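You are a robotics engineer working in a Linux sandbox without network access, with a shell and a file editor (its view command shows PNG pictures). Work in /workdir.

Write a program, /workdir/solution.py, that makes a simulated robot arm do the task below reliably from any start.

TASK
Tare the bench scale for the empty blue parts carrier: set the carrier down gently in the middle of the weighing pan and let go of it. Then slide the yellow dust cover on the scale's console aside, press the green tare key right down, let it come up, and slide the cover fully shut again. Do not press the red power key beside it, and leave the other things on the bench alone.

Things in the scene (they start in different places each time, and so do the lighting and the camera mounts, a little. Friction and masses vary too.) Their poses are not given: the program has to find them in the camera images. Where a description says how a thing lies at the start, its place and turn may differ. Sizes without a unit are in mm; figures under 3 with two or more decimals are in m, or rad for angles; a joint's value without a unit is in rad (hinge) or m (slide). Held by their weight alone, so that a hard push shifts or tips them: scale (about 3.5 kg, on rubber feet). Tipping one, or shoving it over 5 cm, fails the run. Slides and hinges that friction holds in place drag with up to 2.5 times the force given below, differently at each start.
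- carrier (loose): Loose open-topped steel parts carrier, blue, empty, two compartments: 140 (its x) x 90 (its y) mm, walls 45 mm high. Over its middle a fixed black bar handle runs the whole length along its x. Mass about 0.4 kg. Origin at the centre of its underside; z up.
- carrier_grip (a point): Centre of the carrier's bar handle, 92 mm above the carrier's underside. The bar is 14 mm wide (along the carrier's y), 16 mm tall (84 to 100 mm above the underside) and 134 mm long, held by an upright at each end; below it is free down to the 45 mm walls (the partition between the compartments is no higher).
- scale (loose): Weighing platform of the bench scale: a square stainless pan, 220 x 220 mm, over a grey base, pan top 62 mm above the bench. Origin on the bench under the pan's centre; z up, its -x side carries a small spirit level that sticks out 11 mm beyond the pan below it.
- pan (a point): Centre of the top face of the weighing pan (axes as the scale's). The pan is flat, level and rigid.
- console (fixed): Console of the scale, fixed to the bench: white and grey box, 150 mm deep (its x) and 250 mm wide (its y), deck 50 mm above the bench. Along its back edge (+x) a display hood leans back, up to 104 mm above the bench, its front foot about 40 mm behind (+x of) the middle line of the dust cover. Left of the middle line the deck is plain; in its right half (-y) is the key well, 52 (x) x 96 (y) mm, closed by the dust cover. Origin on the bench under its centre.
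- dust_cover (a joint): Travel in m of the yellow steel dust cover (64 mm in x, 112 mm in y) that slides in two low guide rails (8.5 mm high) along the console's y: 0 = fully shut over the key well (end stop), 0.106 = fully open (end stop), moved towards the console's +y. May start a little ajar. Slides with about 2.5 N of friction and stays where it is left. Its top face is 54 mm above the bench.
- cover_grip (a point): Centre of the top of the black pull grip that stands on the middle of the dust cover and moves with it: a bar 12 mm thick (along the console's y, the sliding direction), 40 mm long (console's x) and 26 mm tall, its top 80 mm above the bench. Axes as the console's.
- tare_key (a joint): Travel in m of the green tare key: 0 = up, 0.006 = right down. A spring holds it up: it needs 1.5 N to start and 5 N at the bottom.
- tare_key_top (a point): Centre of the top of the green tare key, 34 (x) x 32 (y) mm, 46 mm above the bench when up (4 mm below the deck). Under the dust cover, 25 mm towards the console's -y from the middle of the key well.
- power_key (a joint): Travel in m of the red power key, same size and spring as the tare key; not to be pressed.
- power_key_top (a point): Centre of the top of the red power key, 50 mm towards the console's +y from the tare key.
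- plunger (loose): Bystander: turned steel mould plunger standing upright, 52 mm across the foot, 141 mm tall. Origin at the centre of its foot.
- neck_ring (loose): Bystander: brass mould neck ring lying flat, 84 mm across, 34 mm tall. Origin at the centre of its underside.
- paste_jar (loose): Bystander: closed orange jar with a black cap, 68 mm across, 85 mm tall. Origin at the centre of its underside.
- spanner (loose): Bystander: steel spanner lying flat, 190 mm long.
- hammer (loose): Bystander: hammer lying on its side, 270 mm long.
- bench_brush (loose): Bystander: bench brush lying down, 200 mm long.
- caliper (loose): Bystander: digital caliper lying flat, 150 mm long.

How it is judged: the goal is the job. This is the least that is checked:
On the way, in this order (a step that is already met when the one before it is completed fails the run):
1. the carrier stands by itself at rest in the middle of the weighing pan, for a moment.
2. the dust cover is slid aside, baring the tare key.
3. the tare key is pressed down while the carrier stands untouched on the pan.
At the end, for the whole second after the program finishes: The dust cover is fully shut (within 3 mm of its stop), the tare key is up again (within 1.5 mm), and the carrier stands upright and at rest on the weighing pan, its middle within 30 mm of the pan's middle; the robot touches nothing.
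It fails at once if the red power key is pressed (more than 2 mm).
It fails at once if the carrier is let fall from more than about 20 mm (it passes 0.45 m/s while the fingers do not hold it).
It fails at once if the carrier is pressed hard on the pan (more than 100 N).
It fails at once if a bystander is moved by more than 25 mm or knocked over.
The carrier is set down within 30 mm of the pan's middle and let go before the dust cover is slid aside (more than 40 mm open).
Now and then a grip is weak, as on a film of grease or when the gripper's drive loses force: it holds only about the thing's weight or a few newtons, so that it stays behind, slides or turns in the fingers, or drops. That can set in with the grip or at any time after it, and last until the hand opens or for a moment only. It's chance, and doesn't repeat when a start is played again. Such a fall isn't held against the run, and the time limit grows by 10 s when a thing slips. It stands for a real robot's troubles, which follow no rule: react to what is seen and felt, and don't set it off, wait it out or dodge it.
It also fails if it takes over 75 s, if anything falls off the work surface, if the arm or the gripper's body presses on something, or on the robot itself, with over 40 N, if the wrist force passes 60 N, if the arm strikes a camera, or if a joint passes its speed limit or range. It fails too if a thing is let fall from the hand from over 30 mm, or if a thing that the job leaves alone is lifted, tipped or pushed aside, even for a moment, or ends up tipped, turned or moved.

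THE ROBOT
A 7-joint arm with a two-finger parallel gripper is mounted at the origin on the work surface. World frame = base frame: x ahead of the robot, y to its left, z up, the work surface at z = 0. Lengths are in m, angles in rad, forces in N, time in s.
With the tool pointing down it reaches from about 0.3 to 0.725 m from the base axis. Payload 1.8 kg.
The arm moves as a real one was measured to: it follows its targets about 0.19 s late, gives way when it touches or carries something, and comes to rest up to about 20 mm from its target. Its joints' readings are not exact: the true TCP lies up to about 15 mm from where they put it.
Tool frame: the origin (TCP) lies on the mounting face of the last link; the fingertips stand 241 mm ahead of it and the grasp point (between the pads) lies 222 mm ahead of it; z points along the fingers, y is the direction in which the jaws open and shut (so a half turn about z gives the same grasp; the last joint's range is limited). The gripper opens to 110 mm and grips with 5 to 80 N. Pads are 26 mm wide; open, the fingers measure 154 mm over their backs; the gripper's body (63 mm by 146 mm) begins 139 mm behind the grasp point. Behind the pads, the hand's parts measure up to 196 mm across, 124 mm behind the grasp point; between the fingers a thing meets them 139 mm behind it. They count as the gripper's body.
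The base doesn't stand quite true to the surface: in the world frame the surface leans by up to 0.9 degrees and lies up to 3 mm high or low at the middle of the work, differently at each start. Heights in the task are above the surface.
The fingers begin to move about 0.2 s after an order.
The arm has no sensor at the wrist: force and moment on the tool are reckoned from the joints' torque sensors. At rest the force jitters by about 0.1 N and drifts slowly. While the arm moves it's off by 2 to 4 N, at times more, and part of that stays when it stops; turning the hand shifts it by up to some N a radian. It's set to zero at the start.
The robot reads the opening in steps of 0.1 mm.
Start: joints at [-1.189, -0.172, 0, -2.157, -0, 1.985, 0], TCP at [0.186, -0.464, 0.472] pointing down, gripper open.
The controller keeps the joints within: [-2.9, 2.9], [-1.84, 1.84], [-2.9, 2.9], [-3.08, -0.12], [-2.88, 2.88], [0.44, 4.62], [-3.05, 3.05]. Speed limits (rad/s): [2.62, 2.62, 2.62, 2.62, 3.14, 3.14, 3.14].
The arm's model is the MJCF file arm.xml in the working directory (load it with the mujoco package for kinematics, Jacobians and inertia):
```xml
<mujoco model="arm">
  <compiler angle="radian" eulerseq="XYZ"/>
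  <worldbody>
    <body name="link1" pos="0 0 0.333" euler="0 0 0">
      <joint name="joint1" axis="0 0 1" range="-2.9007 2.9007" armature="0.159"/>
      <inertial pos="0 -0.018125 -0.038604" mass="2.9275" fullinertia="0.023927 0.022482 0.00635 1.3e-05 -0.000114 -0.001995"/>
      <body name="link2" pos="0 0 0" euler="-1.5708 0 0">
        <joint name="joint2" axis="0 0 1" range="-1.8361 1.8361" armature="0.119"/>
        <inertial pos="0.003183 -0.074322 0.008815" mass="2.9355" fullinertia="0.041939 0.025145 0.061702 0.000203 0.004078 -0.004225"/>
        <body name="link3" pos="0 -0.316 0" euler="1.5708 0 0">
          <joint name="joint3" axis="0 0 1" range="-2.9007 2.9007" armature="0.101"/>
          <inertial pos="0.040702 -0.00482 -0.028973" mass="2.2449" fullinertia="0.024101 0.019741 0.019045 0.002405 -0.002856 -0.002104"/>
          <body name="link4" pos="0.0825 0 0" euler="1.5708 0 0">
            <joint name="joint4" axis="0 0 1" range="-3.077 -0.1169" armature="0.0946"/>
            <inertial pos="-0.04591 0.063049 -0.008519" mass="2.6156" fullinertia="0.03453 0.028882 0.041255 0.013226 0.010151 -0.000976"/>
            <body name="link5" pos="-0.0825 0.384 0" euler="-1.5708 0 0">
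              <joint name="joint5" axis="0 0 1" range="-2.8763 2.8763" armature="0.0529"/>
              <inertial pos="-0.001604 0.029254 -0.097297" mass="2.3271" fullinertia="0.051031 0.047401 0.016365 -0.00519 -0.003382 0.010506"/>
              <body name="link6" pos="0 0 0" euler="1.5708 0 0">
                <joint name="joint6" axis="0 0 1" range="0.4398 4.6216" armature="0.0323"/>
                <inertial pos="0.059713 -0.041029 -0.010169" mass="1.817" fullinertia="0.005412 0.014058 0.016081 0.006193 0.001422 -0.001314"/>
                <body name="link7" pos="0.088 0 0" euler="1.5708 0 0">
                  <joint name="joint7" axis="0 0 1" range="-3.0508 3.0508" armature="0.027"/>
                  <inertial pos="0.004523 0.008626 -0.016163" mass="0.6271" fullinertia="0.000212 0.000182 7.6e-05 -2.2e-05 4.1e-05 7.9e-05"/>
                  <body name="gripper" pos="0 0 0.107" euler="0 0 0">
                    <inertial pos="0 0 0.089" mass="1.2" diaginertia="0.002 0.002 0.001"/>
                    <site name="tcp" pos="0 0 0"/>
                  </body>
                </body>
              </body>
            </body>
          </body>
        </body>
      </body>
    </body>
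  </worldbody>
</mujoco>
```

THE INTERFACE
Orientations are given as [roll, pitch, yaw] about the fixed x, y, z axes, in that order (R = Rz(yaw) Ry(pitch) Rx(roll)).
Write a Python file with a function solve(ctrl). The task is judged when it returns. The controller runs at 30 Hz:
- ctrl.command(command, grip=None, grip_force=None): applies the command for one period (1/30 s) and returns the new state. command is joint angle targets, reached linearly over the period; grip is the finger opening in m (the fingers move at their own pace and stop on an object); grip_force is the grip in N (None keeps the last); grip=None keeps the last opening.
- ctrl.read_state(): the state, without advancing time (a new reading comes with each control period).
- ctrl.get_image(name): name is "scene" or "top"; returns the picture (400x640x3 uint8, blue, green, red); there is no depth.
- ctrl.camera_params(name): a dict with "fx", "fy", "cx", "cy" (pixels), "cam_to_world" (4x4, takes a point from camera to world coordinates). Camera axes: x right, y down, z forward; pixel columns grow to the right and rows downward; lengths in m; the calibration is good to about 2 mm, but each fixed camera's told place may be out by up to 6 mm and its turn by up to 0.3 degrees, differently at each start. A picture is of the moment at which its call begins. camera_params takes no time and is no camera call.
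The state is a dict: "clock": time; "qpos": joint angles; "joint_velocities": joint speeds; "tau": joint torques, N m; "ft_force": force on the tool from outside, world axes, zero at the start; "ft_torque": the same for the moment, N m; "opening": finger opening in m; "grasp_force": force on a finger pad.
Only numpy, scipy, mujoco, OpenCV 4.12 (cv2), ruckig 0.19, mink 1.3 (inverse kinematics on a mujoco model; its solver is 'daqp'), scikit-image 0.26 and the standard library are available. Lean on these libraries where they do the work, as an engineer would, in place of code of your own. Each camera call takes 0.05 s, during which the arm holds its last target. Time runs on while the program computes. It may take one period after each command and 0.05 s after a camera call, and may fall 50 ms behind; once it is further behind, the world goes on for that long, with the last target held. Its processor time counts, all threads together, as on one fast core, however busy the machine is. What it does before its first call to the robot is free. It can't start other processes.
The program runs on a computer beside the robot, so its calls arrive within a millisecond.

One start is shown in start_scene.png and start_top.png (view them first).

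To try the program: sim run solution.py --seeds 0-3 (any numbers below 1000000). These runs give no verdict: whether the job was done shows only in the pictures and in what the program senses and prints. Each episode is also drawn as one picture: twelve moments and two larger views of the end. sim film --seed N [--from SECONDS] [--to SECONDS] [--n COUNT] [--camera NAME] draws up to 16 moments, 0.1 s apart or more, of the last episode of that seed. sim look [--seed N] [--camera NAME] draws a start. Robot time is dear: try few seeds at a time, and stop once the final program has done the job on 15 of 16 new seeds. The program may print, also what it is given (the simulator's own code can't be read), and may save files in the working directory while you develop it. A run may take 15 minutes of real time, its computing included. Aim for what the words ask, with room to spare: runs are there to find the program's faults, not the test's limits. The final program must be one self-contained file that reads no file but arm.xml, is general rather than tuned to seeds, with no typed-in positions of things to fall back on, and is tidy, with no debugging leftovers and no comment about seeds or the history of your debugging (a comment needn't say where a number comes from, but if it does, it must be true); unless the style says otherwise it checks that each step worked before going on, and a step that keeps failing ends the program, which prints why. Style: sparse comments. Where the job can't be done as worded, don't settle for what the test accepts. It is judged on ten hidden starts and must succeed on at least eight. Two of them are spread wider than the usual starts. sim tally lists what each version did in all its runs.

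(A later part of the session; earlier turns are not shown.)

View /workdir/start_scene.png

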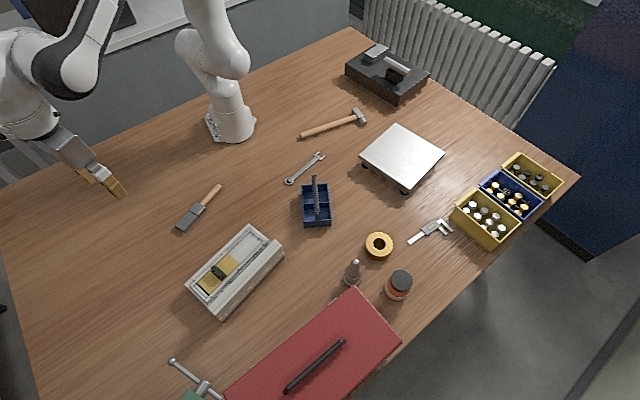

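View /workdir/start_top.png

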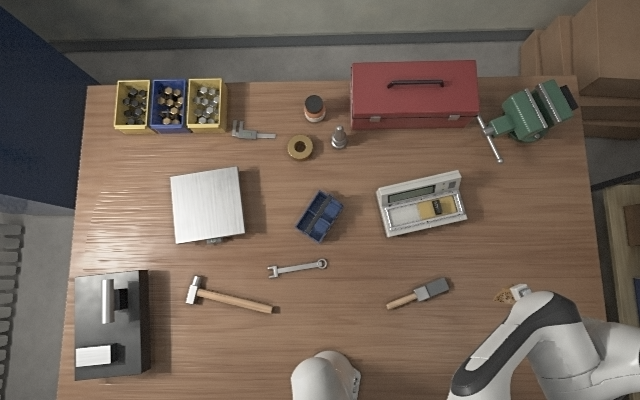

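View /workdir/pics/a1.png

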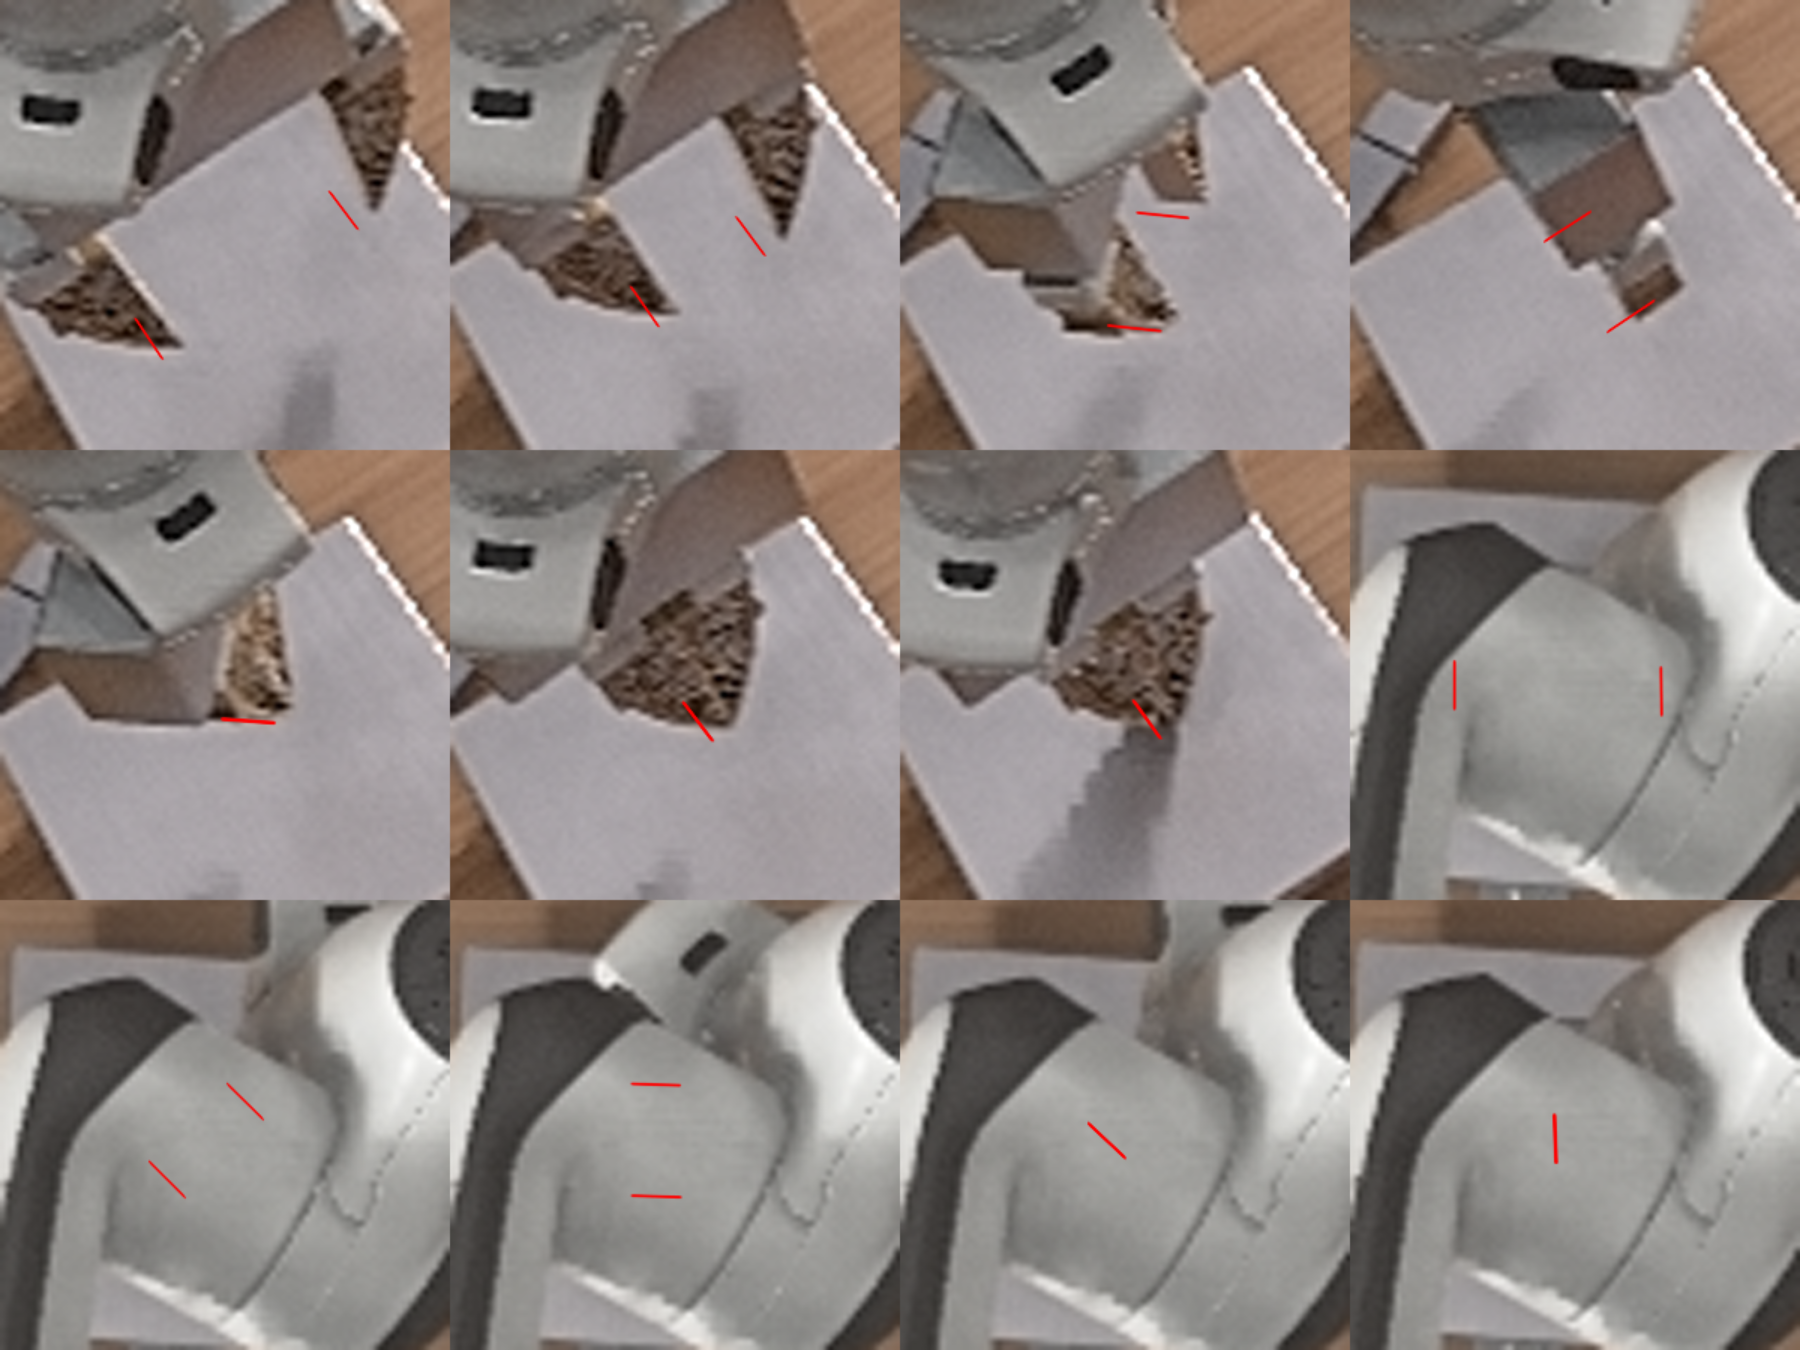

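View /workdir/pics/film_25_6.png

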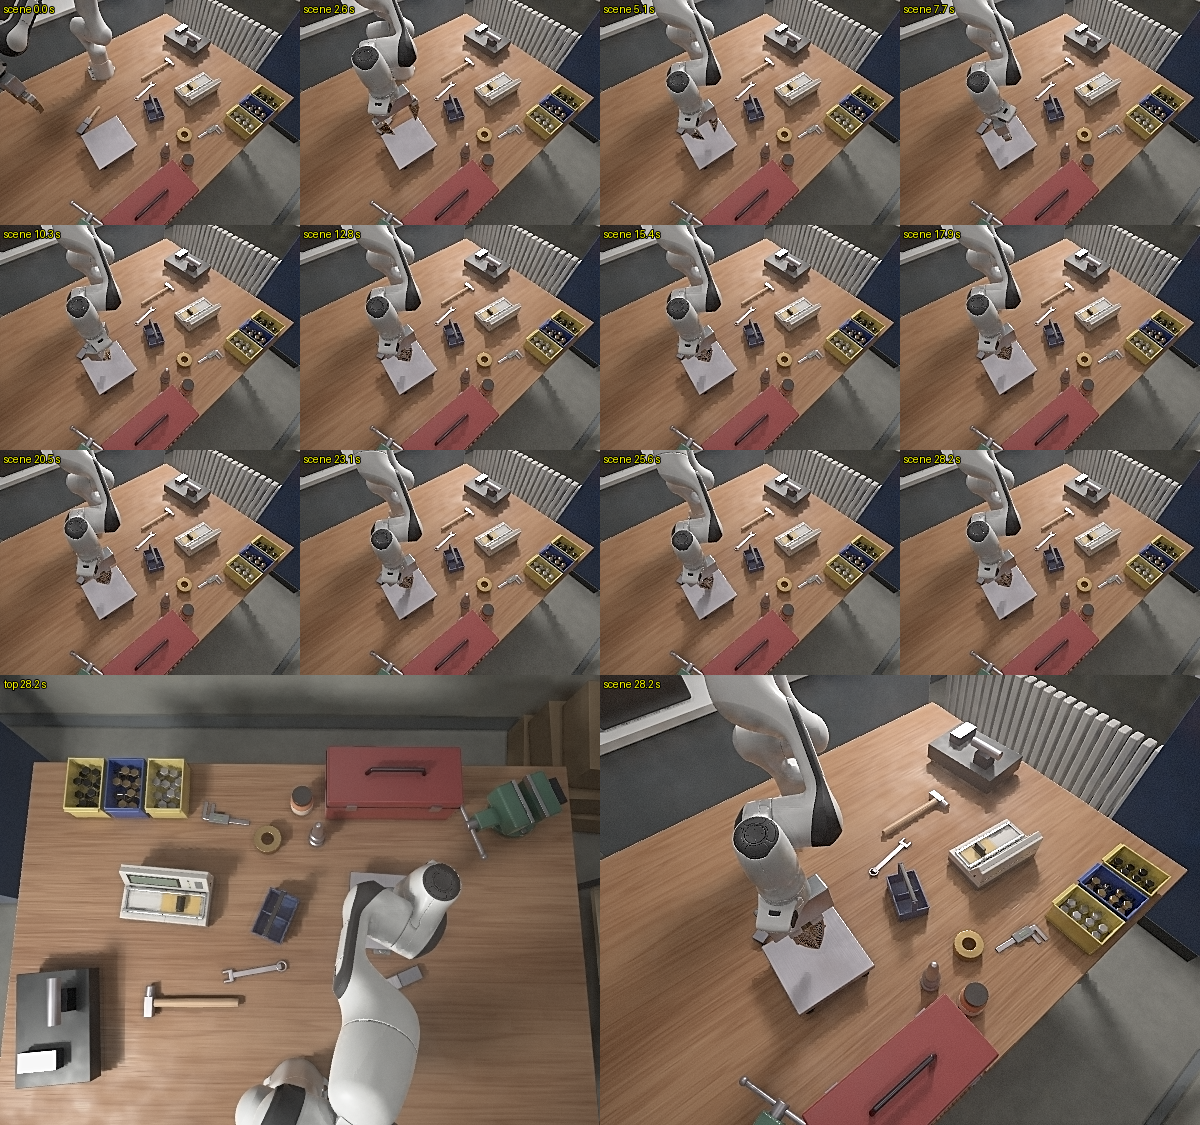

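```bash
cd /workdir; cat > dev/plant.py <<'E'
import mujoco,numpy as np,pickle
class Plant:
    def __init__(s,th,q0):
        s.m=mujoco.MjModel.from_xml_path('arm.xml');s.m.opt.gravity[:]=0;s.m.opt.timestep=1/450;s.d=mujoco.MjData(s.m);s.d.qpos[:]=q0
        s.m.dof_frictionloss[:]=np.abs(th[:7]);s.m.dof_solimp[:,:2]=.999;s.m.dof_solref[:,0]=.005;s.bias=th[7:14];s.th=th;s.h=[q0.copy()]*80;mujoco.mj_forward(s.m,s.d);s.J=np.zeros((6,7))
    def step(s,qc):
        th=s.th;J=s.J;mujoco.mj_jacSite(s.m,s.d,J[:3],J[3:],0)
        Kp=th[14]*J.T@np.diag([750,750,750,15,15,15])@J+th[15]*np.diag([40,30,50,25,35,25,10])
        Kd=th[16]*J.T@np.diag([37,37,37,2,2,2])@J+th[17]*np.diag([4,6,5,5,3,2,1])
        a=s.h[-1];n=abs(th[18])*450;i=int(n);f=n-i
        for k in range(15):
            s.h.append(a+(qc-a)*(k+1)/15);t=s.h[-1-i]*(1-f)+s.h[-2-i]*f
            s.d.qfrc_applied[:]=Kp@(t-s.d.qpos)-Kd@s.d.qvel+s.bias;mujoco.mj_step(s.m,s.d)
        s.h=s.h[-80:];return s.d.qpos.copy()
if __name__=='__main__':
    from scipy.optimize import least_squares
    np.set_printoptions(precision=3,suppress=True,linewidth=200)
    log,_=pickle.load(open('data/e1.pkl','rb'));L=[l for l in log if l['clock']<21]
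    def res(th):
        P=Plant(th,L[0]['qpos']);r=[];t=L[0]['clock'];last=L[0]['qc']
        for l in L:
            for _ in range(round((l['clock']-t)*30)-1):P.step(last)
            r.append(P.step(l['qc'])-l['qpos']);t=l['clock'];last=l['qc']
        return np.ravel(r)
    th=np.r_[[1,1,1,1,.5,.4,.3],np.ones(7)*.1,1,1,1,1,.04]
    r=least_squares(res,th,diff_step=.02,max_nfev=15,x_scale=np.r_[np.ones(18),.1]);print(r.x,r.fun.reshape(-1,7).std(0)*1e3);np.save('data/th.npy',r.x)
    print([(round(l['clock'],2),round(l['opening']*1e3,1),round(l['grasp_force'],1)) for l in log if 8.8<l['clock']<9.8])
    print([(l['ft_force'][2].round(1)) for l in log if 22<l['clock']<24])
E
OMP_NUM_THREADS=1 python dev/plant.py
```

```text
[ 1.092  1.392  0.919  1.213 41.818  0.882  0.378 -0.208  1.938  0.18  -1.412 -0.051 -0.139  0.056  0.461  1.748  0.478  2.048  0.076] [1.532 0.916 0.626 1.193 0.011 1.241 1.122]
[(8.83, 60.0, 0.0), (8.87, 60.0, 0.0), (8.9, 60.0, 0.0), (8.93, 60.0, 0.0), (8.97, 60.0, 0.0), (9.0, 55.2, 0.0), (9.03, 45.8, 0.0), (9.07, 34.0, 0.0), (9.1, 21.1, 0.0), (9.13, 10.5, 0.0), (9.17, 5.2, 0.0), (9.2, 2.6, 0.0), (9.23, 1.3, 0.0), (9.27, 0.6, 0.0), (9.3, 0.5, 0.0), (9.33, 0.5, 0.0), (9.37, 0.5, 0.0), (9.4, 0.5, 0.0), (9.43, 0.5, 0.0), (9.47, 0.5, 0.0), (9.5, 0.5, 0.0), (9.53, 0.5, 0.0), (9.57, 0.5, 0.0), (9.6, 0.5, 0.0), (9.63, 0.5, 0.0), (9.67, 0.5, 0.0), (9.7, 0.5, 0.0), (9.73, 0.5, 0.0), (9.77, 0.5, 0.0)]
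[np.float64(1.1), np.float64(0.9), np.float64(1.5), np.float64(1.8), np.float64(1.8), np.float64(2.2), np.float64(2.7), np.float64(2.0), np.float64(1.8), np.float64(1.8), np.float64(2.1), np.float64(1.5), np.float64(1.5), np.float64(0.9), np.float64(1.1), np.float64(1.1), np.float64(0.8), np.float64(-0.1), np.float64(-0.4), np.float64(-0.8), np.float64(-0.4), np.float64(-0.7), np.float64(-0.1), np.float64(0.8), np.float64(0.9), np.float64(0.9), np.float64(1.2), np.float64(1.4), np.float64(1.5), np.float64(2.0), np.float64(1.8), np.float64(1.7), np.float64(1.4), np.float64(1.2), np.float64(1.6), np.float64(2.2), np.float64(2.7), np.float64(2.5), np.float64(2.0), np.float64(1.9), np.float64(1.9), np.float64(5.5), np.float64(9.4), np.float64(8.2), np.float64(8.0), np.float64(7.9), np.float64(7.8), np.float64(8.0), np.float64(8.2), np.float64(8.7), np.float64(9.2), np.float64(9.8), np.float64(10.3), np.float64(10.9), np.float64(11.2), np.float64(11.7), np.float64(12.1), np.float64(12.5), np.float64(13.1)]
```

```bash
cd /workdir; cat > solution.py <<'E'
"""Tare the bench scale: carrier onto the pan, cover open, tare key pressed, cover shut.

The cameras place things to a centimetre or two; the arm feels for the rest.
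A pose is (x, y, z, yaw). The hand's pose is that of its fingertips, pointing down.
"""
import itertools
from collections import deque

import cv2
import mink
import mujoco
import numpy as np
import ruckig
from scipy.ndimage import map_coordinates
from scipy.optimize import minimize

cv2.setNumThreads(1)

DT = 1 / 30
ATTEMPTS = 3
UP = np.array([0., 0., 1.])

FINGER_LENGTH = .241
PAD_WIDTH = .026
PAN_TOP, PAN_HALF = .062, .11
BAR_WIDTH = .014
COVER_TOP, COVER_TRAVEL = .054, .106
GRIP_LENGTH, GRIP_THICKNESS, GRIP_TOP = .04, .012, .08
TARE_KEY_Y, KEY_BOTTOM = -.025, .04
COVER_ON_CONSOLE = (-.022, -.05)

# Fingertip heights above the surface that the thing stands on.
GRASP_HEIGHT = .068
SLIDE_HEIGHT = .066
HOVER_HEIGHT = .125
TRAVEL_HEIGHT = .19
CARRY_HEIGHT = .255

STRADDLE = .07
GRIP_FORCE = 60


class StepFailed(Exception):
    pass


def rot_z(angle):
    c, s = np.cos(angle), np.sin(angle)
    return np.array([[c, -s, 0], [s, c, 0], [0, 0, 1]])


def place(points, pose):
    return points @ rot_z(pose[3]).T + pose[:3]


def shifted(pose, x=0., y=0., z=0.):
    return np.append(place(np.array([x, y, z]), pose), pose[3])


def relative(pose, frame):
    return (pose[:3] - frame[:3]) @ rot_z(frame[3])


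def at_height(pose, z):
    return np.array([pose[0], pose[1], z, pose[3]])


def azimuth(pose):
    return np.arctan2(pose[1], pose[0])


def box(x, y, z):
    return np.array(list(itertools.product(x, y, z)), float)


# ---------------------------------------------------------------- vision

CARRIER = box((-.07, .07), (-.045, .045), (0, .045))
CARRIER_ON_SIDE = box((-.07, .07), (-.0225, .0225), (0, .09))
PAN = box((-PAN_HALF, PAN_HALF), (-PAN_HALF, PAN_HALF), (.056, PAN_TOP))
CONSOLE = np.vstack([box((-.075, .075), (-.125, .125), (.005, .05)),
                     box((.045, .07), (-.125, .125), (.104,))])
COVER = box((-.028, .028), (-.056, .056), (COVER_TOP,))
KEY = box((-.017, .017), (-.016, .016), (.046,))

CELL = .005
GRID = np.stack(np.meshgrid(np.arange(0, .95, CELL), np.arange(-.85, .85, CELL), indexing="ij"), -1)
IN_REACH = (np.abs(np.linalg.norm(GRID, axis=-1) - .535) < .285) & (GRID[..., 0] > .15)


class View:
    """One picture, as maps of how blue, grey, yellow and green each pixel is."""

    def __init__(self, ctrl, name):
        params = ctrl.camera_params(name)
        self.focal = np.array([params["fx"], params["fy"]])
        self.centre = np.array([params["cx"], params["cy"]])
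        mount = np.asarray(params["cam_to_world"])
        self.axes, self.origin = mount[:3, :3], mount[:3, 3]
        image = cv2.GaussianBlur(ctrl.get_image(name).astype(np.float32), (0, 0), .6)
        b, g, r = cv2.split(image / (image.sum(-1, keepdims=True) + 15))
        self.colours = {
            "blue": np.clip((b - r) / .08, -1, 1),
            "grey": np.clip(1.25 - np.abs(r - b) / .1 - np.abs(r - g) / .2, 0, 1),
            "yellow": np.clip((g - b - .7 * np.maximum(r - g, 0)) / .1, 0, 1),
            "green": np.clip((g - np.maximum(r, b)) / .1, 0, 1),
        }

    def project(self, points):
        p = (points - self.origin) @ self.axes
        return p[..., :2] / p[..., 2:] * self.focal + self.centre

    def sample(self, colour, pixels):
        return map_coordinates(self.colours[colour], [pixels[..., 1], pixels[..., 0]], order=1, mode="nearest")

    def search(self, height, patches, degrees):
        """Rough pose of a pattern of (colour, centre, half size) rectangles lying at a height."""
        pixels = self.project(np.dstack([GRID, np.full(GRID.shape[:2], height)]))
        plans = [self.sample(colour, pixels) for colour, _, _ in patches]
        span = np.arange(-36, 37) * CELL
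        cells = np.stack(np.meshgrid(span, span, indexing="ij"), -1)
        candidates = []
        for yaw in np.radians(degrees):
            score = 0
            for plan, (_, centre, half) in zip(plans, patches):
                beyond = (np.abs(cells @ rot_z(yaw)[:2, :2] - centre) - half).max(-1)
                inside, around = beyond < 0, (beyond > 0) & (beyond < .02)
                score = score + cv2.filter2D(plan, -1, inside / inside.sum() - around / around.sum())[IN_REACH]
            candidates.append((score.max(), *GRID[IN_REACH][score.argmax()], 0, yaw))
        return np.array(max(candidates)[1:])

    def contrast(self, colour, points):
        """How much more of the colour lies just inside the points' outline than just outside."""
        hull = cv2.convexHull(self.project(points).astype(np.float32))[:, 0].astype(float)
        edges = np.roll(hull, -1, 0) - hull
        lengths = np.linalg.norm(edges, axis=1) + 1e-9
        outward = (edges[:, ::-1] * (1, -1) / lengths[:, None])[:, None]
        outline = hull[:, None] + edges[:, None] * np.linspace(.03, .97, 24)[:, None]
        v = self.sample(colour, np.array([outline + k * outward for k in (-1.6, -.7, .7, 1.6)]))
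        return np.average((v[0] + v[1] - v[2] - v[3]).mean(1), weights=lengths) / 2

    def fit(self, colour, shape, pose, turn=True):
        """Refine a pose in the level plane; returns it with its outline's contrast."""
        steps = np.diag([.005, .005, 0, .05])[[0, 1, 3] if turn else [0, 1]]
        simplex = np.vstack([np.zeros(len(steps)), np.eye(len(steps))])
        best = minimize(lambda u: -self.contrast(colour, place(shape, pose + u @ steps)), simplex[0],
                        method="Nelder-Mead",
                        options={"initial_simplex": simplex, "xatol": .03, "fatol": 1e-3, "maxfev": 250})
        return pose + best.x @ steps, -best.fun


def find_pan(top):
    rough = top.search(PAN_TOP, [("grey", (0, 0), PAN_HALF)], range(-45, 45, 6))
    pan, contrast = top.fit("grey", PAN, rough)
    if contrast < .25:
        raise StepFailed("the weighing pan is not to be seen")
    return at_height(pan, PAN_TOP)


def find_cover(top):
    rough = top.search(COVER_TOP, [("grey", (0, 0), (.08, .128)), ("yellow", COVER_ON_CONSOLE, (.028, .056))],
                       range(-180, 180, 6))
    console, _ = top.fit("grey", CONSOLE, rough)
    cover, contrast = top.fit("yellow", COVER, shifted(console, *COVER_ON_CONSOLE), turn=False)
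    if contrast < .07:
        raise StepFailed("the dust cover is not to be seen")
    return cover


def find_carrier(top, pan):
    rough = top.search(.04, [("blue", (0, 0), (.072, .047))], range(0, 180, 10))
    raised = rough.copy()
    raised[:3] += (top.origin - rough[:3]) * PAN_TOP / top.origin[2]
    if np.abs(relative(raised, pan)).max() < PAN_HALF:
        rough = raised
    carrier, contrast = top.fit("blue", CARRIER, rough)
    if contrast < max(.2, top.fit("blue", CARRIER_ON_SIDE, rough)[1]):
        raise StepFailed("the carrier is not to be seen standing upright")
    return carrier


# ---------------------------------------------------------------- arm

class Arm:
    """Straight fingertip moves, with a PI loop on the joints against their friction and sag."""

    LAG_STEPS = 6
    GAIN_P, GAIN_I, TRIM_LIMIT = .8, 6., .09
    JOINT_SPEED = 1.8

    def __init__(self, ctrl):
        self.model = mujoco.MjModel.from_xml_path("arm.xml")
        self.model.jnt_range[3, 1] = -.6  # keeps the elbow short of straight
        self.measured = mink.Configuration(self.model)
        self.planned = mink.Configuration(self.model)
        self.reach = mink.FrameTask("tcp", "site", position_cost=1., orientation_cost=.5)
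        self.posture = mink.PostureTask(self.model, cost=[0, 0, .1, 0, 0, 0, 0])
        self.posture.set_target(np.zeros(7))
        self.limits = [mink.ConfigurationLimit(self.model)]

        self.ctrl = ctrl
        self.state = ctrl.read_state()
        self.command = np.array(self.state["qpos"])
        self.trim = np.zeros(7)
        self.jaws, self.jaw_force = STRADDLE, GRIP_FORCE
        self.planned.update(self.command)
        self.recent = deque([self.command] * self.LAG_STEPS, self.LAG_STEPS)
        self.target = self.pose

    @property
    def pose(self):
        self.measured.update(np.array(self.state["qpos"]))
        tool = self.measured.get_transform_frame_to_world("tcp", "site").as_matrix()
        return np.append(tool[:3, 3] + FINGER_LENGTH * tool[:3, 2], np.arctan2(tool[1, 0], tool[0, 0]))

    @property
    def force(self):
        return np.array(self.state["ft_force"])

    @property
    def opening(self):
        return self.state["opening"]

    def hold(self, seconds=DT):
        for _ in range(round(seconds / DT)):
            self.state = self.ctrl.command(self.command, grip=self.jaws, grip_force=self.jaw_force)

    def aim(self, pose):
        self.target = np.array(pose)
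        down = mink.SO3.from_rpy_radians(np.pi, 0, pose[3])
        self.reach.set_target(mink.SE3.from_rotation_and_translation(down, self.target[:3] + FINGER_LENGTH * UP))
        for _ in range(3):
            step = mink.solve_ik(self.planned, [self.reach, self.posture], 1., "daqp", 1e-5, limits=self.limits)
            self.planned.integrate_inplace(step, 1.)
        return self.planned.q

    def track(self, pose):
        error = self.recent[0] - self.state["qpos"]
        self.recent.append(self.aim(pose))
        self.trim = np.clip(self.trim + self.GAIN_I * DT * error, -self.TRIM_LIMIT, self.TRIM_LIMIT)
        change = self.recent[-1] + self.GAIN_P * error + self.trim - self.command
        self.command = self.command + change / max(1., np.abs(change).max() / (self.JOINT_SPEED * DT))
        self.hold()

    def halt(self):
        """Take the place the hand has got to as its target."""
        self.recent.extend([self.aim(np.append(self.pose[:3], self.target[3]))] * self.LAG_STEPS)
        self.track(self.target)

    def path(self, goal, speed):
        """Poses, one per period, along the straight line to the goal."""
        start, change = self.target, goal - self.target
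        distance, turn = np.linalg.norm(change[:3]) + 1e-4, abs(change[3]) + 1e-4
        request, progress = ruckig.InputParameter(1), ruckig.Trajectory(1)
        request.current_position, request.target_position = [0.], [1.]
        request.max_velocity = [min(speed / distance, 1.3 / turn)]
        request.max_acceleration = [min(.8 / distance, 4. / turn)]
        request.max_jerk = [min(5. / distance, 25. / turn)]
        ruckig.Ruckig(1).calculate(request, progress)
        for t in np.arange(DT, progress.duration + DT, DT):
            yield start + change * progress.at_time(min(t, progress.duration))[0][0]

    def move(self, goal, speed=.35, proviso=lambda: True):
        """Returns False, short of the goal, as soon as the proviso fails."""
        for pose in self.path(goal, speed):
            self.track(pose)
            if not proviso():
                return False
        return True

    def settle(self, tolerance=.0015):
        for _ in range(round(1.2 / DT)):
            self.track(self.target)
            miss = np.linalg.norm((self.pose - self.target)[:3])
            if miss < tolerance and np.abs(self.state["joint_velocities"]).max() < .04:
                return
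        if miss > .012:
            raise StepFailed(f"the hand stays {miss * 1e3:.0f} mm short of its target")

    def feel(self, direction, distance, push, speed=.03):
        """Advance until the hand stalls against the given force; returns its pose there, or None."""
        free = self.force
        trail = deque([self.pose[:3] @ direction], 4)
        for pose in self.path(self.target + np.append(direction * distance, 0), speed):
            self.track(pose)
            trail.append(self.pose[:3] @ direction)
            resistance = (free - self.force) @ direction
            stalled = trail[-1] - trail[0] < speed * DT
            if resistance > push + (0 if stalled else 8):
                self.halt()
                return self.pose
        return None

    def set_jaws(self, opening, force=GRIP_FORCE, wait=0.):
        self.jaws, self.jaw_force = opening, force
        self.hold(wait)

    def rise(self, height):
        if self.target[2] < height:
            self.move(at_height(self.target, height))

    def travel(self, goal):
        """Up, across above everything on the bench, and down."""
        self.rise(TRAVEL_HEIGHT)
        self.move(at_height(goal, TRAVEL_HEIGHT), .45)
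        self.move(goal)


# ---------------------------------------------------------------- carrier

def holds_bar(arm):
    return abs(arm.opening - BAR_WIDTH) < .005


def centre_on_bar(arm):
    """Close slowly until one finger meets the bar, then shift the hand rather than the carrier."""
    across = rot_z(arm.target[3])[:, 1]
    arm.hold(.3)
    pushes = deque([arm.force @ across], 8)
    while arm.opening > BAR_WIDTH + .006 and arm.jaws > .002:
        arm.set_jaws(arm.jaws - .04 * DT, wait=DT)
        pushes.append(arm.force @ across)
        push = pushes[-1] - np.median(pushes)
        if abs(push) > .7:
            offset = np.sign(push) * (arm.opening - BAR_WIDTH) / 2
            arm.set_jaws(arm.opening + .004)
            arm.move(shifted(arm.target, y=offset))
            arm.settle()
            return


def grasp_carrier(arm, carrier):
    grasp = shifted(carrier, z=GRASP_HEIGHT)
    grasp[3] -= np.pi * np.round((grasp[3] - azimuth(grasp)) / np.pi)
    arm.set_jaws(STRADDLE)
    above = at_height(grasp, max(TRAVEL_HEIGHT, carrier[2] + HOVER_HEIGHT + .02))
    arm.rise(above[2])
    arm.move(above, .45)
    arm.settle(.004)
    arm.move(shifted(grasp, z=HOVER_HEIGHT - GRASP_HEIGHT))
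    blocked = arm.feel(-UP, HOVER_HEIGHT - GRASP_HEIGHT, 6, speed=.06)
    if blocked is not None:
        arm.move(shifted(arm.target, z=.015))
    arm.settle()
    centre_on_bar(arm)
    while arm.jaws > 0:
        arm.set_jaws(max(0., arm.jaws - .1 * DT), wait=DT)
    arm.hold(.35)
    return holds_bar(arm)


def carry_to_pan(arm, carrier, pan):
    """Returns whether the carrier was still in the fingers when it met the pan."""
    # Turning the hand with the base turns the arm's position error along with the carrier.
    swing = azimuth(pan) - azimuth(carrier)
    arm.halt()
    landing = np.append(pan[:3] + rot_z(swing) @ (arm.target - carrier)[:3], arm.target[3] + swing)
    height = CARRY_HEIGHT if carrier[2] < PAN_TOP / 2 else landing[2] + .045
    for waypoint, speed in ((at_height(arm.target, height), .2), (at_height(landing, height), .35),
                            (shifted(landing, z=.045), .2)):
        if not arm.move(waypoint, speed, lambda: holds_bar(arm)):
            return False
    arm.settle(.004)
    if not holds_bar(arm) or arm.feel(-UP, .08, 7) is None:
        return False
    # A slack grip lets a carrier that has turned in the fingers come down flat.
    arm.set_jaws(0, 5, wait=.3)
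    arm.feel(-UP, .015, 3)
    return holds_bar(arm)


def let_go(arm):
    arm.set_jaws(STRADDLE - .015, arm.jaw_force, wait=.5)
    arm.rise(PAN_TOP + HOVER_HEIGHT + .02)


def look_from(arm, ctrl, pose):
    arm.rise(TRAVEL_HEIGHT)
    arm.move(at_height(pose, arm.target[2]), .45)
    arm.settle(.01)
    return View(ctrl, "top")


def load_pan(arm, ctrl, carrier, pan):
    bearing = -np.copysign(1., azimuth(pan))
    aside = shifted(np.array([0, 0, 0, bearing]), x=.48)
    halfway = shifted(np.array([0, 0, 0, bearing * .4]), x=.5)
    for _ in range(ATTEMPTS + 1):
        landed = grasp_carrier(arm, carrier) and carry_to_pan(arm, carrier, pan)
        let_go(arm)
        carrier = find_carrier(look_from(arm, ctrl, halfway if landed else aside), pan)
        miss = np.linalg.norm(relative(carrier, pan))
        print(f"carrier {'set down' if landed else 'lost'}, {miss * 1e3:.0f} mm from the middle of the pan")
        if miss < .018:
            return
    raise StepFailed("the carrier could not be set down in the middle of the pan")


# ---------------------------------------------------------------- console

def push_cover(arm, cover, sense):
    """Push the straddled grip along the console's y to an end stop; returns the cover's pose there.

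    The jaws stay apart, so that errors in the hand's path put no load on the rails.
    """
    along = sense * rot_z(cover[3])[:, 1]
    stop = arm.feel(along, COVER_TRAVEL + arm.opening, 13, speed=.05)
    arm.move(shifted(arm.target, y=-sense * .012))
    if stop is None:
        return None
    return shifted(cover, y=relative(stop, cover)[1] - sense * (arm.opening - GRIP_THICKNESS) / 2)


def feel_grip_end(arm, cover):
    """Touch the grip's near end with shut fingers; returns the cover's pose, corrected in its x."""
    touching = -(GRIP_LENGTH + PAD_WIDTH) / 2
    start = shifted(cover, x=touching - .028, z=SLIDE_HEIGHT)
    arm.move(shifted(start, y=relative(arm.target, cover)[1]))
    arm.set_jaws(0)
    arm.move(start)
    arm.settle()
    contact = arm.feel(rot_z(cover[3])[:, 0], .065, 6)
    if contact is None:
        return None
    arm.move(shifted(arm.target, x=-.01))
    return shifted(cover, x=relative(contact, cover)[0] - touching)


def open_cover(arm, ctrl, seen):
    """Returns the pose of the fully open cover, as felt in the arm's own reckoning."""
    cover = seen
    for _ in range(ATTEMPTS):
        arm.set_jaws(STRADDLE)
        arm.travel(shifted(cover, z=GRIP_TOP + .015))
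        arm.settle(.003)
        contact = arm.feel(-UP, .075, 6)
        if contact is not None:
            felt = at_height(cover, contact[2] - COVER_TOP)
            arm.move(shifted(felt, z=SLIDE_HEIGHT))
            arm.settle()
            felt = push_cover(arm, felt, 1)
            if felt is not None and relative(felt, seen)[1] > .6 * COVER_TRAVEL:
                felt = feel_grip_end(arm, felt)
                if felt is not None:
                    print("cover open, felt at", np.round(relative(felt, seen) * 1e3), "mm from where it was seen")
                    return felt
        cover = look_at_cover(arm, ctrl, seen)
    raise StepFailed("the dust cover could not be slid open")


def look_at_cover(arm, ctrl, cover):
    bearing = azimuth(cover) - np.copysign(.7, azimuth(cover))
    arm.rise(PAN_TOP + HOVER_HEIGHT + .02)
    return find_cover(look_from(arm, ctrl, shifted(np.array([0, 0, 0, bearing]), x=.42)))


def press_tare(arm, opened):
    key = shifted(opened, y=TARE_KEY_Y - COVER_TRAVEL)
    clear = opened[2] + GRIP_TOP + .02
    for _ in range(ATTEMPTS):
        arm.rise(clear)
        arm.move(at_height(key, clear))
        arm.move(shifted(key, z=SLIDE_HEIGHT))
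        arm.settle()
        bottom = arm.feel(-UP, .05, 10, speed=.02)
        arm.hold(.2)
        arm.rise(clear)
        if bottom is not None:
            height = relative(bottom, key)[2]
            print(f"tare key pressed to {height * 1e3:.1f} mm above the bench")
            if height < KEY_BOTTOM + .0025:
                return
    raise StepFailed("the tare key would not go right down")


def shut_cover(arm, ctrl, opened, first_seen):
    cover = opened
    for _ in range(ATTEMPTS):
        arm.set_jaws(.04)
        arm.move(at_height(cover, arm.target[2]))
        arm.settle(.003)
        arm.move(shifted(cover, z=SLIDE_HEIGHT), .15)
        arm.settle()
        shut = push_cover(arm, opened, -1)
        arm.settle(.003)
        seen = look_at_cover(arm, ctrl, first_seen)
        ajar = relative(seen, first_seen)[1]
        if shut is not None:
            travel = relative(opened, shut)[1]
            print(f"cover slid back {travel * 1e3:.1f} mm, seen {ajar * 1e3:+.1f} mm from where it began")
            if travel > COVER_TRAVEL - .004 and ajar < .003:
                return
        cover = shifted(opened, y=ajar - COVER_TRAVEL)
    raise StepFailed("the dust cover could not be slid shut")


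def solve(ctrl):
    arm = Arm(ctrl)
    try:
        top = View(ctrl, "top")
        pan, cover = find_pan(top), find_cover(top)
        load_pan(arm, ctrl, find_carrier(top, pan), pan)
        opened = open_cover(arm, ctrl, cover)
        press_tare(arm, opened)
        shut_cover(arm, ctrl, opened, cover)
        print("scale tared")
    except StepFailed as reason:
        print("stopped:", reason)
E
cat > dev/tune.py <<'E'
import sys,time;sys.path[:0]=['.','dev']
from plant import *
import solution as S
np.set_printoptions(precision=1,suppress=True,linewidth=200)
class C:
    def __init__(s,k=1):
        th=np.load('data/th.npy');th[4]=.8;th[18]*=k;s.P=Plant(th,np.array([-1.189,-.172,0,-2.157,0,1.985,0]));s.t=0
    def read_state(s):return dict(qpos=s.P.d.qpos.copy(),joint_velocities=s.P.d.qvel.copy(),ft_force=np.zeros(3),opening=.07)
    def command(s,q,**k):s.P.step(q);s.t+=1/30;return s.read_state()
for k in(1,1.4):
 for lag,kp,ki in[(6,.8,6),(5,.8,6),(5,.5,4),(5,.5,6),(5,1,4),(5,1,8),(5,1.3,6),(4,.8,6)]:
    S.Arm.LAG_STEPS,S.Arm.GAIN_P,S.Arm.GAIN_I=lag,kp,ki
    c=C(k);a=S.Arm(c);out=[];t0=time.process_time()
    for g,v in[((.55,0,.19,.5),.45),((.55,0,.07,.5),.2),((.55,.01,.07,.5),.2),((.55,.01,.25,.5),.2),((.5,.35,.25,0),.35),((.5,.35,.07,0),.35),((.5,.45,.07,0),.05),((.44,.45,.07,0),.35),((.47,.45,.07,0),.03),((.47,.45,.04,0),.02)]:
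        g=np.array(g);s=a.target[:3].copy();d=g[:3]-s;L=np.linalg.norm(d);d/=L;P=[]
        h=S.Arm.hold.__get__(a)
        a.hold=lambda *x:(h(*x),P.append(a.pose[:3]-s))
        a.move(g,v);t=c.t
        try:a.settle()
        except S.StepFailed:pass
        P=np.array(P);al=P@d;out.append((np.linalg.norm(P-al[:,None]*d,axis=1).max()*1e3,(al.max()-L)*1e3,c.t-t))
    o=np.array(out);print(k,lag,kp,ki,'lat',o[:,0],'over',o[:,1],'settle %.1f'%o[:,2].sum(),'cpu %.3f'%((time.process_time()-t0)/c.t))
E
OMP_NUM_THREADS=1 python dev/tune.py
```

```text
1 6 0.8 6 lat [ 15.   13.7   3.   13.3  80.6 409.  320.2 400.9 385.3 417.1] over [  8.7   8.8   5.2  18.  126.6  28.4 311.7 299.9 201.1 222.4] settle 11.8 cpu 0.014
1 5 0.8 6 lat [ 15.9  23.5  23.6 298.9 251.  397.9 323.6 404.6 384.8 416.1] over [ 15.4  19.4  26.7  24.7 270.   33.  310.5 296.6 199.8 222.7] settle 12.0 cpu 0.014
1 5 0.5 4 lat [17.2  9.3  1.3  9.1 17.7 14.5  5.5 15.9  4.2  3.9] over [ 9.6 12.3  4.7 12.1 18.8 16.   2.4 17.7  1.9 -1.3] settle 9.4 cpu 0.014
1 5 0.5 6 lat [ 15.3  20.7  17.7  11.1  41.5 327.6 329.  336.4 313.7 379.3] over [  9.4  22.1   5.4  15.2  46.   15.8 205.6 322.2 212.7  61.8] settle 12.0 cpu 0.014
1 5 1 4 lat [ 14.2  12.8   1.6  12.5  26.4 394.  365.5 417.9 379.2 413.4] over [  6.    4.9   6.1  23.   47.2   7.7 292.9 299.2 192.3 223.8] settle 11.0 cpu 0.014
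1 5 1 8 lat [283.  368.8 208.2 369.1 283.1 406.  357.3 370.4 333.2 424. ] over [201.6  34.2 364.5 224.5 307.8  65.8 244.4 366.9 300.4 218.6] settle 12.0 cpu 0.014
1 5 1.3 6 lat [283.  398.4 306.9 385.6 304.3 419.  391.2 363.4 362.2 423.7] over [182.4 177.  348.6 184.6 305.6 202.7 249.5 378.4 292.2 221.2] settle 12.0 cpu 0.014
1 4 0.8 6 lat [ 15.4 170.1  94.  354.  228.6 414.  308.1 396.2 385.5 417.7] over [ 18.4  19.3 335.2  43.5 317.  166.6 315.3 304.2 201.4 222.6] settle 12.0 cpu 0.014
1.4 6 0.8 6 lat [ 58.1 400.5 266.7 382.6 316.5 433.9 362.9 426.6 401.6 442.3] over [ 79.5  59.2 393.7 241.  304.3  25.1 320.3 326.2 223.7 231.3] settle 12.0 cpu 0.014
1.4 5 0.8 6 lat [ 84.1 400.  270.2 386.  316.6 431.9 430.2 363.9 366.8 448.4] over [ 91.6  57.7 395.  242.7 303.9  30.  241.  397.8 309.3 224.1] settle 12.0 cpu 0.014
1.4 5 0.5 4 lat [21.2 16.3  5.2 10.5 24.8 24.  10.2 23.3 13.   4.5] over [12.2 25.2  6.9 11.3 28.5 29.9  3.1 25.7  8.   4.9] settle 11.3 cpu 0.014
1.4 5 0.5 6 lat [ 32.5 285.3 102.6 335.  250.8 397.4 390.8 356.1 338.  433.4] over [ 45.9  32.8 325.1  37.2 256.   56.  218.5 368.8 287.5 196.7] settle 12.0 cpu 0.014
1.4 5 1 4 lat [ 22.1 374.4 213.2 410.6 367.1 454.3 404.6 369.4 384.7 441.7] over [ 23.8  13.9 363.5 271.8 347.9  75.1 245.  397.  295.7 230.8] settle 12.0 cpu 0.014
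1.4 5 1 8 lat [340.8 410.8 332.5 416.5 330.4 435.1 363.  412.7 416.9 447.2] over [212.4 182.7 371.8 164.3 343.3 176.5 327.1 338.2 236.3 230. ] settle 12.0 cpu 0.014
1.4 5 1.3 6 lat [356.5 408.3 329.1 434.2 370.9 451.5 410.5 414.4 417.8 453.4] over [214.4 183.1 378.7 183.9 354.3   5.5 278.1 413.3 294.2 222.4] settle 12.0 cpu 0.013
1.4 4 0.8 6 lat [ 50.1 396.2 271.4 384.2 316.5 430.7 425.8 359.7 374.4 450.1] over [ 56.4  59.2 394.9 241.8 303.2  37.8 246.3 395.2 306.7 224.4] settle 12.0 cpu 0.013
```

```bash
cd /workdir; cat > dev/plant2.py <<'E'
import mujoco,numpy as np,pickle
class Plant2:
    def __init__(s,th,q0):
        s.m=mujoco.MjModel.from_xml_path('arm.xml');s.m.opt.gravity[:]=0;s.m.opt.timestep=1/450;s.d=mujoco.MjData(s.m);s.d.qpos[:]=q0
        s.kp=th[14:21];s.m.dof_frictionloss[:]=np.abs(th[:7])*s.kp*1e-3;s.m.dof_solimp[:,:2]=.999;s.m.dof_solref[:,0]=.005;s.m.dof_damping[:]=np.abs(th[21:28])*s.kp;s.bias=th[7:14]*1e-3;s.th=th;s.h=[q0.copy()]*80
    def step(s,qc):
        a=s.h[-1];n=abs(s.th[28])*450;i=int(n);f=n-i
        for k in range(15):
            s.h.append(a+(qc-a)*(k+1)/15);t=s.h[-1-i]*(1-f)+s.h[-2-i]*f
            s.d.qfrc_applied[:]=s.kp*(t-s.d.qpos+s.bias);mujoco.mj_step(s.m,s.d)
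        s.h=s.h[-80:];return s.d.qpos.copy()
if __name__=='__main__':
    from scipy.optimize import least_squares
    np.set_printoptions(precision=3,suppress=True,linewidth=200)
    log,_=pickle.load(open('data/e1.pkl','rb'));L=[l for l in log if l['clock']<21]
    def res(th):
        P=Plant2(th,L[0]['qpos']);r=[];t=L[0]['clock'];last=L[0]['qc']
        for l in L:
            for _ in range(round((l['clock']-t)*30)-1):P.step(last)
            r.append(P.step(l['qc'])-l['qpos']);t=l['clock'];last=l['qc']
        return np.r_[np.ravel(r),(th/th0-1)*1e-3]
    th0=np.r_[np.ones(7)*12,np.ones(7)*5,130,130,130,100,60,50,25,np.ones(7)*.1,.07]
    r=least_squares(res,th0,diff_step=.02,max_nfev=25,x_scale=th0);print(r.x[:28].reshape(4,7),r.x[28],r.fun[:-29].reshape(-1,7).std(0)*1e3);np.save('data/th2.npy',r.x)
E
OMP_NUM_THREADS=1 python dev/plant2.py
```

```text
[[  7.394  19.394  -0.541  20.121  12.     19.648  16.628]
 [ -4.945   9.009   8.582  -3.668   1.762   5.232   2.692]
 [335.778 129.628 204.787 188.929  22.464  24.723  86.192]
 [  0.09    0.101   0.204   0.116   0.098   0.131   0.117]] 0.0809476377025391 [1.34  5.916 3.939 5.975 0.012 2.88  2.392]
```

```bash
cd /workdir; python - <<'E'
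s=open('solution.py').read()
a=s.index('    """Straight fingertip moves');b=s.index('    def __init__(self, ctrl):\n        self.model')
s=s[:a]+'''    """Straight fingertip moves. The joint servos are soft, so their targets lead the plan by
    what inertia, damping and friction take, and an integrator trims what is left."""

    LAG_STEPS = 3
    STIFFNESS = np.array([70., 52, 87, 44, 61, 44, 17])
    TOOL_STIFFNESS = np.array([345., 345, 345, 7, 7, 7])
    DAMPING = np.array([8., 12, 10, 10, 6, 4, 2])
    TOOL_DAMPING = np.array([18., 18, 18, 1, 1, 1])
    FRICTION = np.array([.9, 1.1, .7, 1., .6, .7, .3])
    TRIM_RATE, TRIM_LIMIT = 2.5, .09
    CREEP_SPEED, CREEP_GAIN = .02, 3.
    JOINT_SPEED = 2.

'''+s[b:]
a=s.index('    def track(');b=s.index('    def halt(')
s=s[:a]+'''    def lead(self, error):
        older, old, new = list(self.recent)[-3:]
        speed, acceleration = (new - old) / DT, (new - 2 * old + older) / DT ** 2
        jacobian = self.planned.get_frame_jacobian("tcp", "site")
        torque = (self.planned.get_inertia_matrix() @ acceleration
                  + self.DAMPING * speed + jacobian.T @ (self.TOOL_DAMPING * (jacobian @ speed))
                  + self.FRICTION * np.tanh((speed + self.CREEP_GAIN * error) / self.CREEP_SPEED))
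        return np.linalg.solve(np.diag(self.STIFFNESS) + jacobian.T * self.TOOL_STIFFNESS @ jacobian, torque)

    def track(self, pose):
        error = self.recent[0] - self.state["qpos"]
        self.recent.append(self.aim(pose))
        self.trim = np.clip(self.trim + self.TRIM_RATE * DT * error, -self.TRIM_LIMIT, self.TRIM_LIMIT)
        change = self.recent[-1] + self.lead(error) + self.trim - self.command
        self.command = self.command + change / max(1., np.abs(change).max() / (self.JOINT_SPEED * DT))
        self.hold()

'''+s[b:]
open('solution.py','w').write(s)
t=open('dev/tune.py').read()
t=t.replace("th[18]*=k;","th[18]*=k[0];th[:7]*=k[1];th[14:16]*=k[2];").replace("for k in(1,1.4)","for k in((1,1,1),(1.3,.7,1),(.9,1.4,.85))")
t=t.replace("[(6,.8,6),(5,.8,6),(5,.5,4),(5,.5,6),(5,1,4),(5,1,8),(5,1.3,6),(4,.8,6)]","[(3,3,2.5),(4,3,2.5),(3,0,2.5),(3,6,2.5),(3,3,1.5),(3,6,1.5),(4,6,1.5),(3,10,1)]").replace("GAIN_P","CREEP_GAIN").replace("GAIN_I","TRIM_RATE")
open('dev/tune.py','w').write(t)
E
OMP_NUM_THREADS=1 python dev/tune.py
```

```text
(1, 1, 1) 3 3 2.5 lat [8.  3.8 1.3 1.9 4.5 2.8 4.1 2.  2.5 1.3] over [ 4.5  3.6 -1.2  2.1  3.2  2.8  1.   3.6  1.3  0.5] settle 5.0 cpu 0.014
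(1, 1, 1) 4 3 2.5 lat [8.  2.5 1.4 1.  4.8 4.2 4.  2.  1.6 1.7] over [-0.9 -1.4  2.6 -1.2 -0.2 -1.1 -0.7  0.3  0.4 -0.4] settle 4.0 cpu 0.014
(1, 1, 1) 3 0 2.5 lat [8.  4.8 2.1 3.  5.8 2.9 7.3 2.6 2.6 1.4] over [ 5.   3.9 -1.3  2.1  2.4  2.9  1.3  3.5  0.8  0.1] settle 6.4 cpu 0.015
(1, 1, 1) 3 6 2.5 lat [8.  3.9 1.2 2.  3.8 2.8 2.9 2.1 3.9 1. ] over [ 4.3  3.4 -1.   2.1  2.9  2.7  1.1  3.5  0.7  0.4] settle 4.4 cpu 0.014
(1, 1, 1) 3 3 1.5 lat [8.3 2.2 1.5 1.7 4.1 2.6 2.7 2.1 1.  1.1] over [ 4.   2.8 -1.2  2.7  3.   2.   1.1  2.7  0.8  0.2] settle 5.9 cpu 0.014
(1, 1, 1) 3 6 1.5 lat [8.3 1.8 1.  1.4 3.7 2.3 2.1 2.2 0.9 1. ] over [ 3.9  2.7 -1.2  2.4  2.8  2.   1.2  2.7  0.6  0.1] settle 4.3 cpu 0.015
(1, 1, 1) 4 6 1.5 lat [8.2 1.8 1.5 1.7 3.6 3.3 3.3 1.5 1.2 1.4] over [-1.4 -1.5  2.4 -1.7 -1.9 -1.7 -0.3  0.8  0.  -0.5] settle 6.5 cpu 0.015
(1, 1, 1) 3 10 1 lat [8.4 1.8 0.7 2.  2.5 2.  1.1 2.3 0.9 1.1] over [ 3.2  2.1 -0.9  1.8  2.3  1.2  1.   2.2  0.3 -0.1] settle 2.9 cpu 0.015
(1.3, 0.7, 1) 3 3 2.5 lat [7.8 2.2 1.5 2.9 2.5 3.5 4.2 2.3 1.  1.6] over [11.5  7.9  3.7  7.1  9.7  9.3  2.5  6.8  1.3  0.6] settle 3.5 cpu 0.015
(1.3, 0.7, 1) 4 3 2.5 lat [7.8 3.1 2.5 4.1 2.5 2.1 3.5 1.3 1.8 0.5] over [-0.1  0.8 -0.3 -0.2  0.2 -0.9  0.9  3.4  0.3  0. ] settle 2.3 cpu 0.014
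(1.3, 0.7, 1) 3 0 2.5 lat [7.8 4.8 1.3 2.8 4.8 4.7 4.5 3.4 2.2 1.1] over [11.6  7.7  0.3  6.7  8.9  9.3  2.6  7.4  0.8  0.6] settle 5.3 cpu 0.014
(1.3, 0.7, 1) 3 6 2.5 lat [7.8 1.9 1.2 3.1 2.7 3.2 3.  3.1 0.7 1.5] over [11.   7.8  3.   6.8  9.7  9.1  2.5  6.5  1.2  0.9] settle 3.3 cpu 0.014
(1.3, 0.7, 1) 3 3 1.5 lat [8.  2.2 1.5 1.7 3.  2.9 2.4 1.7 1.2 1.5] over [11.2  5.7 -0.1  6.7  9.3  6.7  2.3  5.   1.6  0.5] settle 6.4 cpu 0.014
(1.3, 0.7, 1) 3 6 1.5 lat [8.  1.7 1.  1.6 2.7 2.2 1.7 2.2 1.1 1.4] over [10.8  6.   0.5  6.4  8.9  6.7  2.4  4.8  1.4  0.6] settle 4.0 cpu 0.014
(1.3, 0.7, 1) 4 6 1.5 lat [8.  2.8 1.9 3.8 2.1 1.8 2.8 1.9 0.9 0.8] over [-0.1  1.2  1.1  0.5 -0.1 -0.1  0.7  3.   0.5 -0.1] settle 2.0 cpu 0.014
(1.3, 0.7, 1) 3 10 1 lat [8.1 2.6 0.8 1.3 2.7 1.8 2.7 2.6 1.  1.3] over [9.  5.  2.  5.2 7.4 5.2 2.3 4.1 1.2 0.5] settle 4.2 cpu 0.014
(0.9, 1.4, 0.85) 3 3 2.5 lat [11.7  4.6  1.2  7.   7.   3.6  8.9  4.   6.7  4.3] over [ 8.6  8.2 -0.9  4.7  6.4  9.8  1.8  3.   2.7  0.2] settle 9.4 cpu 0.014
(0.9, 1.4, 0.85) 4 3 2.5 lat [9.4 1.2 1.7 5.5 5.9 2.8 7.4 5.2 6.  4.4] over [ 2.1  1.2  1.7 -0.8 -1.1 -0.3 -0.3 -0.4  2.3 -0.1] settle 4.4 cpu 0.014
(0.9, 1.4, 0.85) 3 0 2.5 lat [11.6  6.2  2.3  3.4  7.7  3.4  6.5  5.4  8.   5.5] over [8.9 8.  3.2 5.2 7.9 9.4 1.4 2.  4.  4. ] settle 9.3 cpu 0.014
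(0.9, 1.4, 0.85) 3 6 2.5 lat [12.   4.2  0.9  5.6  6.2  4.1 10.7  5.5  5.6  3.5] over [ 7.9  8.4 -0.9  4.5  5.7  9.9  1.   4.2  2.3  2.2] settle 9.5 cpu 0.014
(0.9, 1.4, 0.85) 3 3 1.5 lat [10.9  2.5  1.3  5.6  4.   2.2  5.4  6.   6.   5.1] over [ 7.6  4.5 -1.7  4.   4.9  6.   1.3  3.   0.9 -0.7] settle 8.7 cpu 0.014
(0.9, 1.4, 0.85) 3 6 1.5 lat [11.   2.7  1.6  5.   4.1  2.2  4.9  5.9  5.6  4.6] over [ 7.6  4.2 -1.5  3.1  4.8  5.6  1.2  2.9  0.8 -1.1] settle 8.4 cpu 0.014
(0.9, 1.4, 0.85) 4 6 1.5 lat [9.6 2.1 2.4 4.4 5.5 2.7 6.7 5.2 5.1 4.8] over [ 1.1 -0.4  1.7 -0.9 -1.4  2.  -0.2  0.7 -0.2 -1.4] settle 6.0 cpu 0.014
(0.9, 1.4, 0.85) 3 10 1 lat [9.8 5.  3.4 4.2 8.7 4.3 3.7 6.  4.8 5.2] over [ 5.9  3.1 -1.5  0.4  3.9  3.3  0.7  2.1 -0.3 -0.4] settle 7.5 cpu 0.014
```

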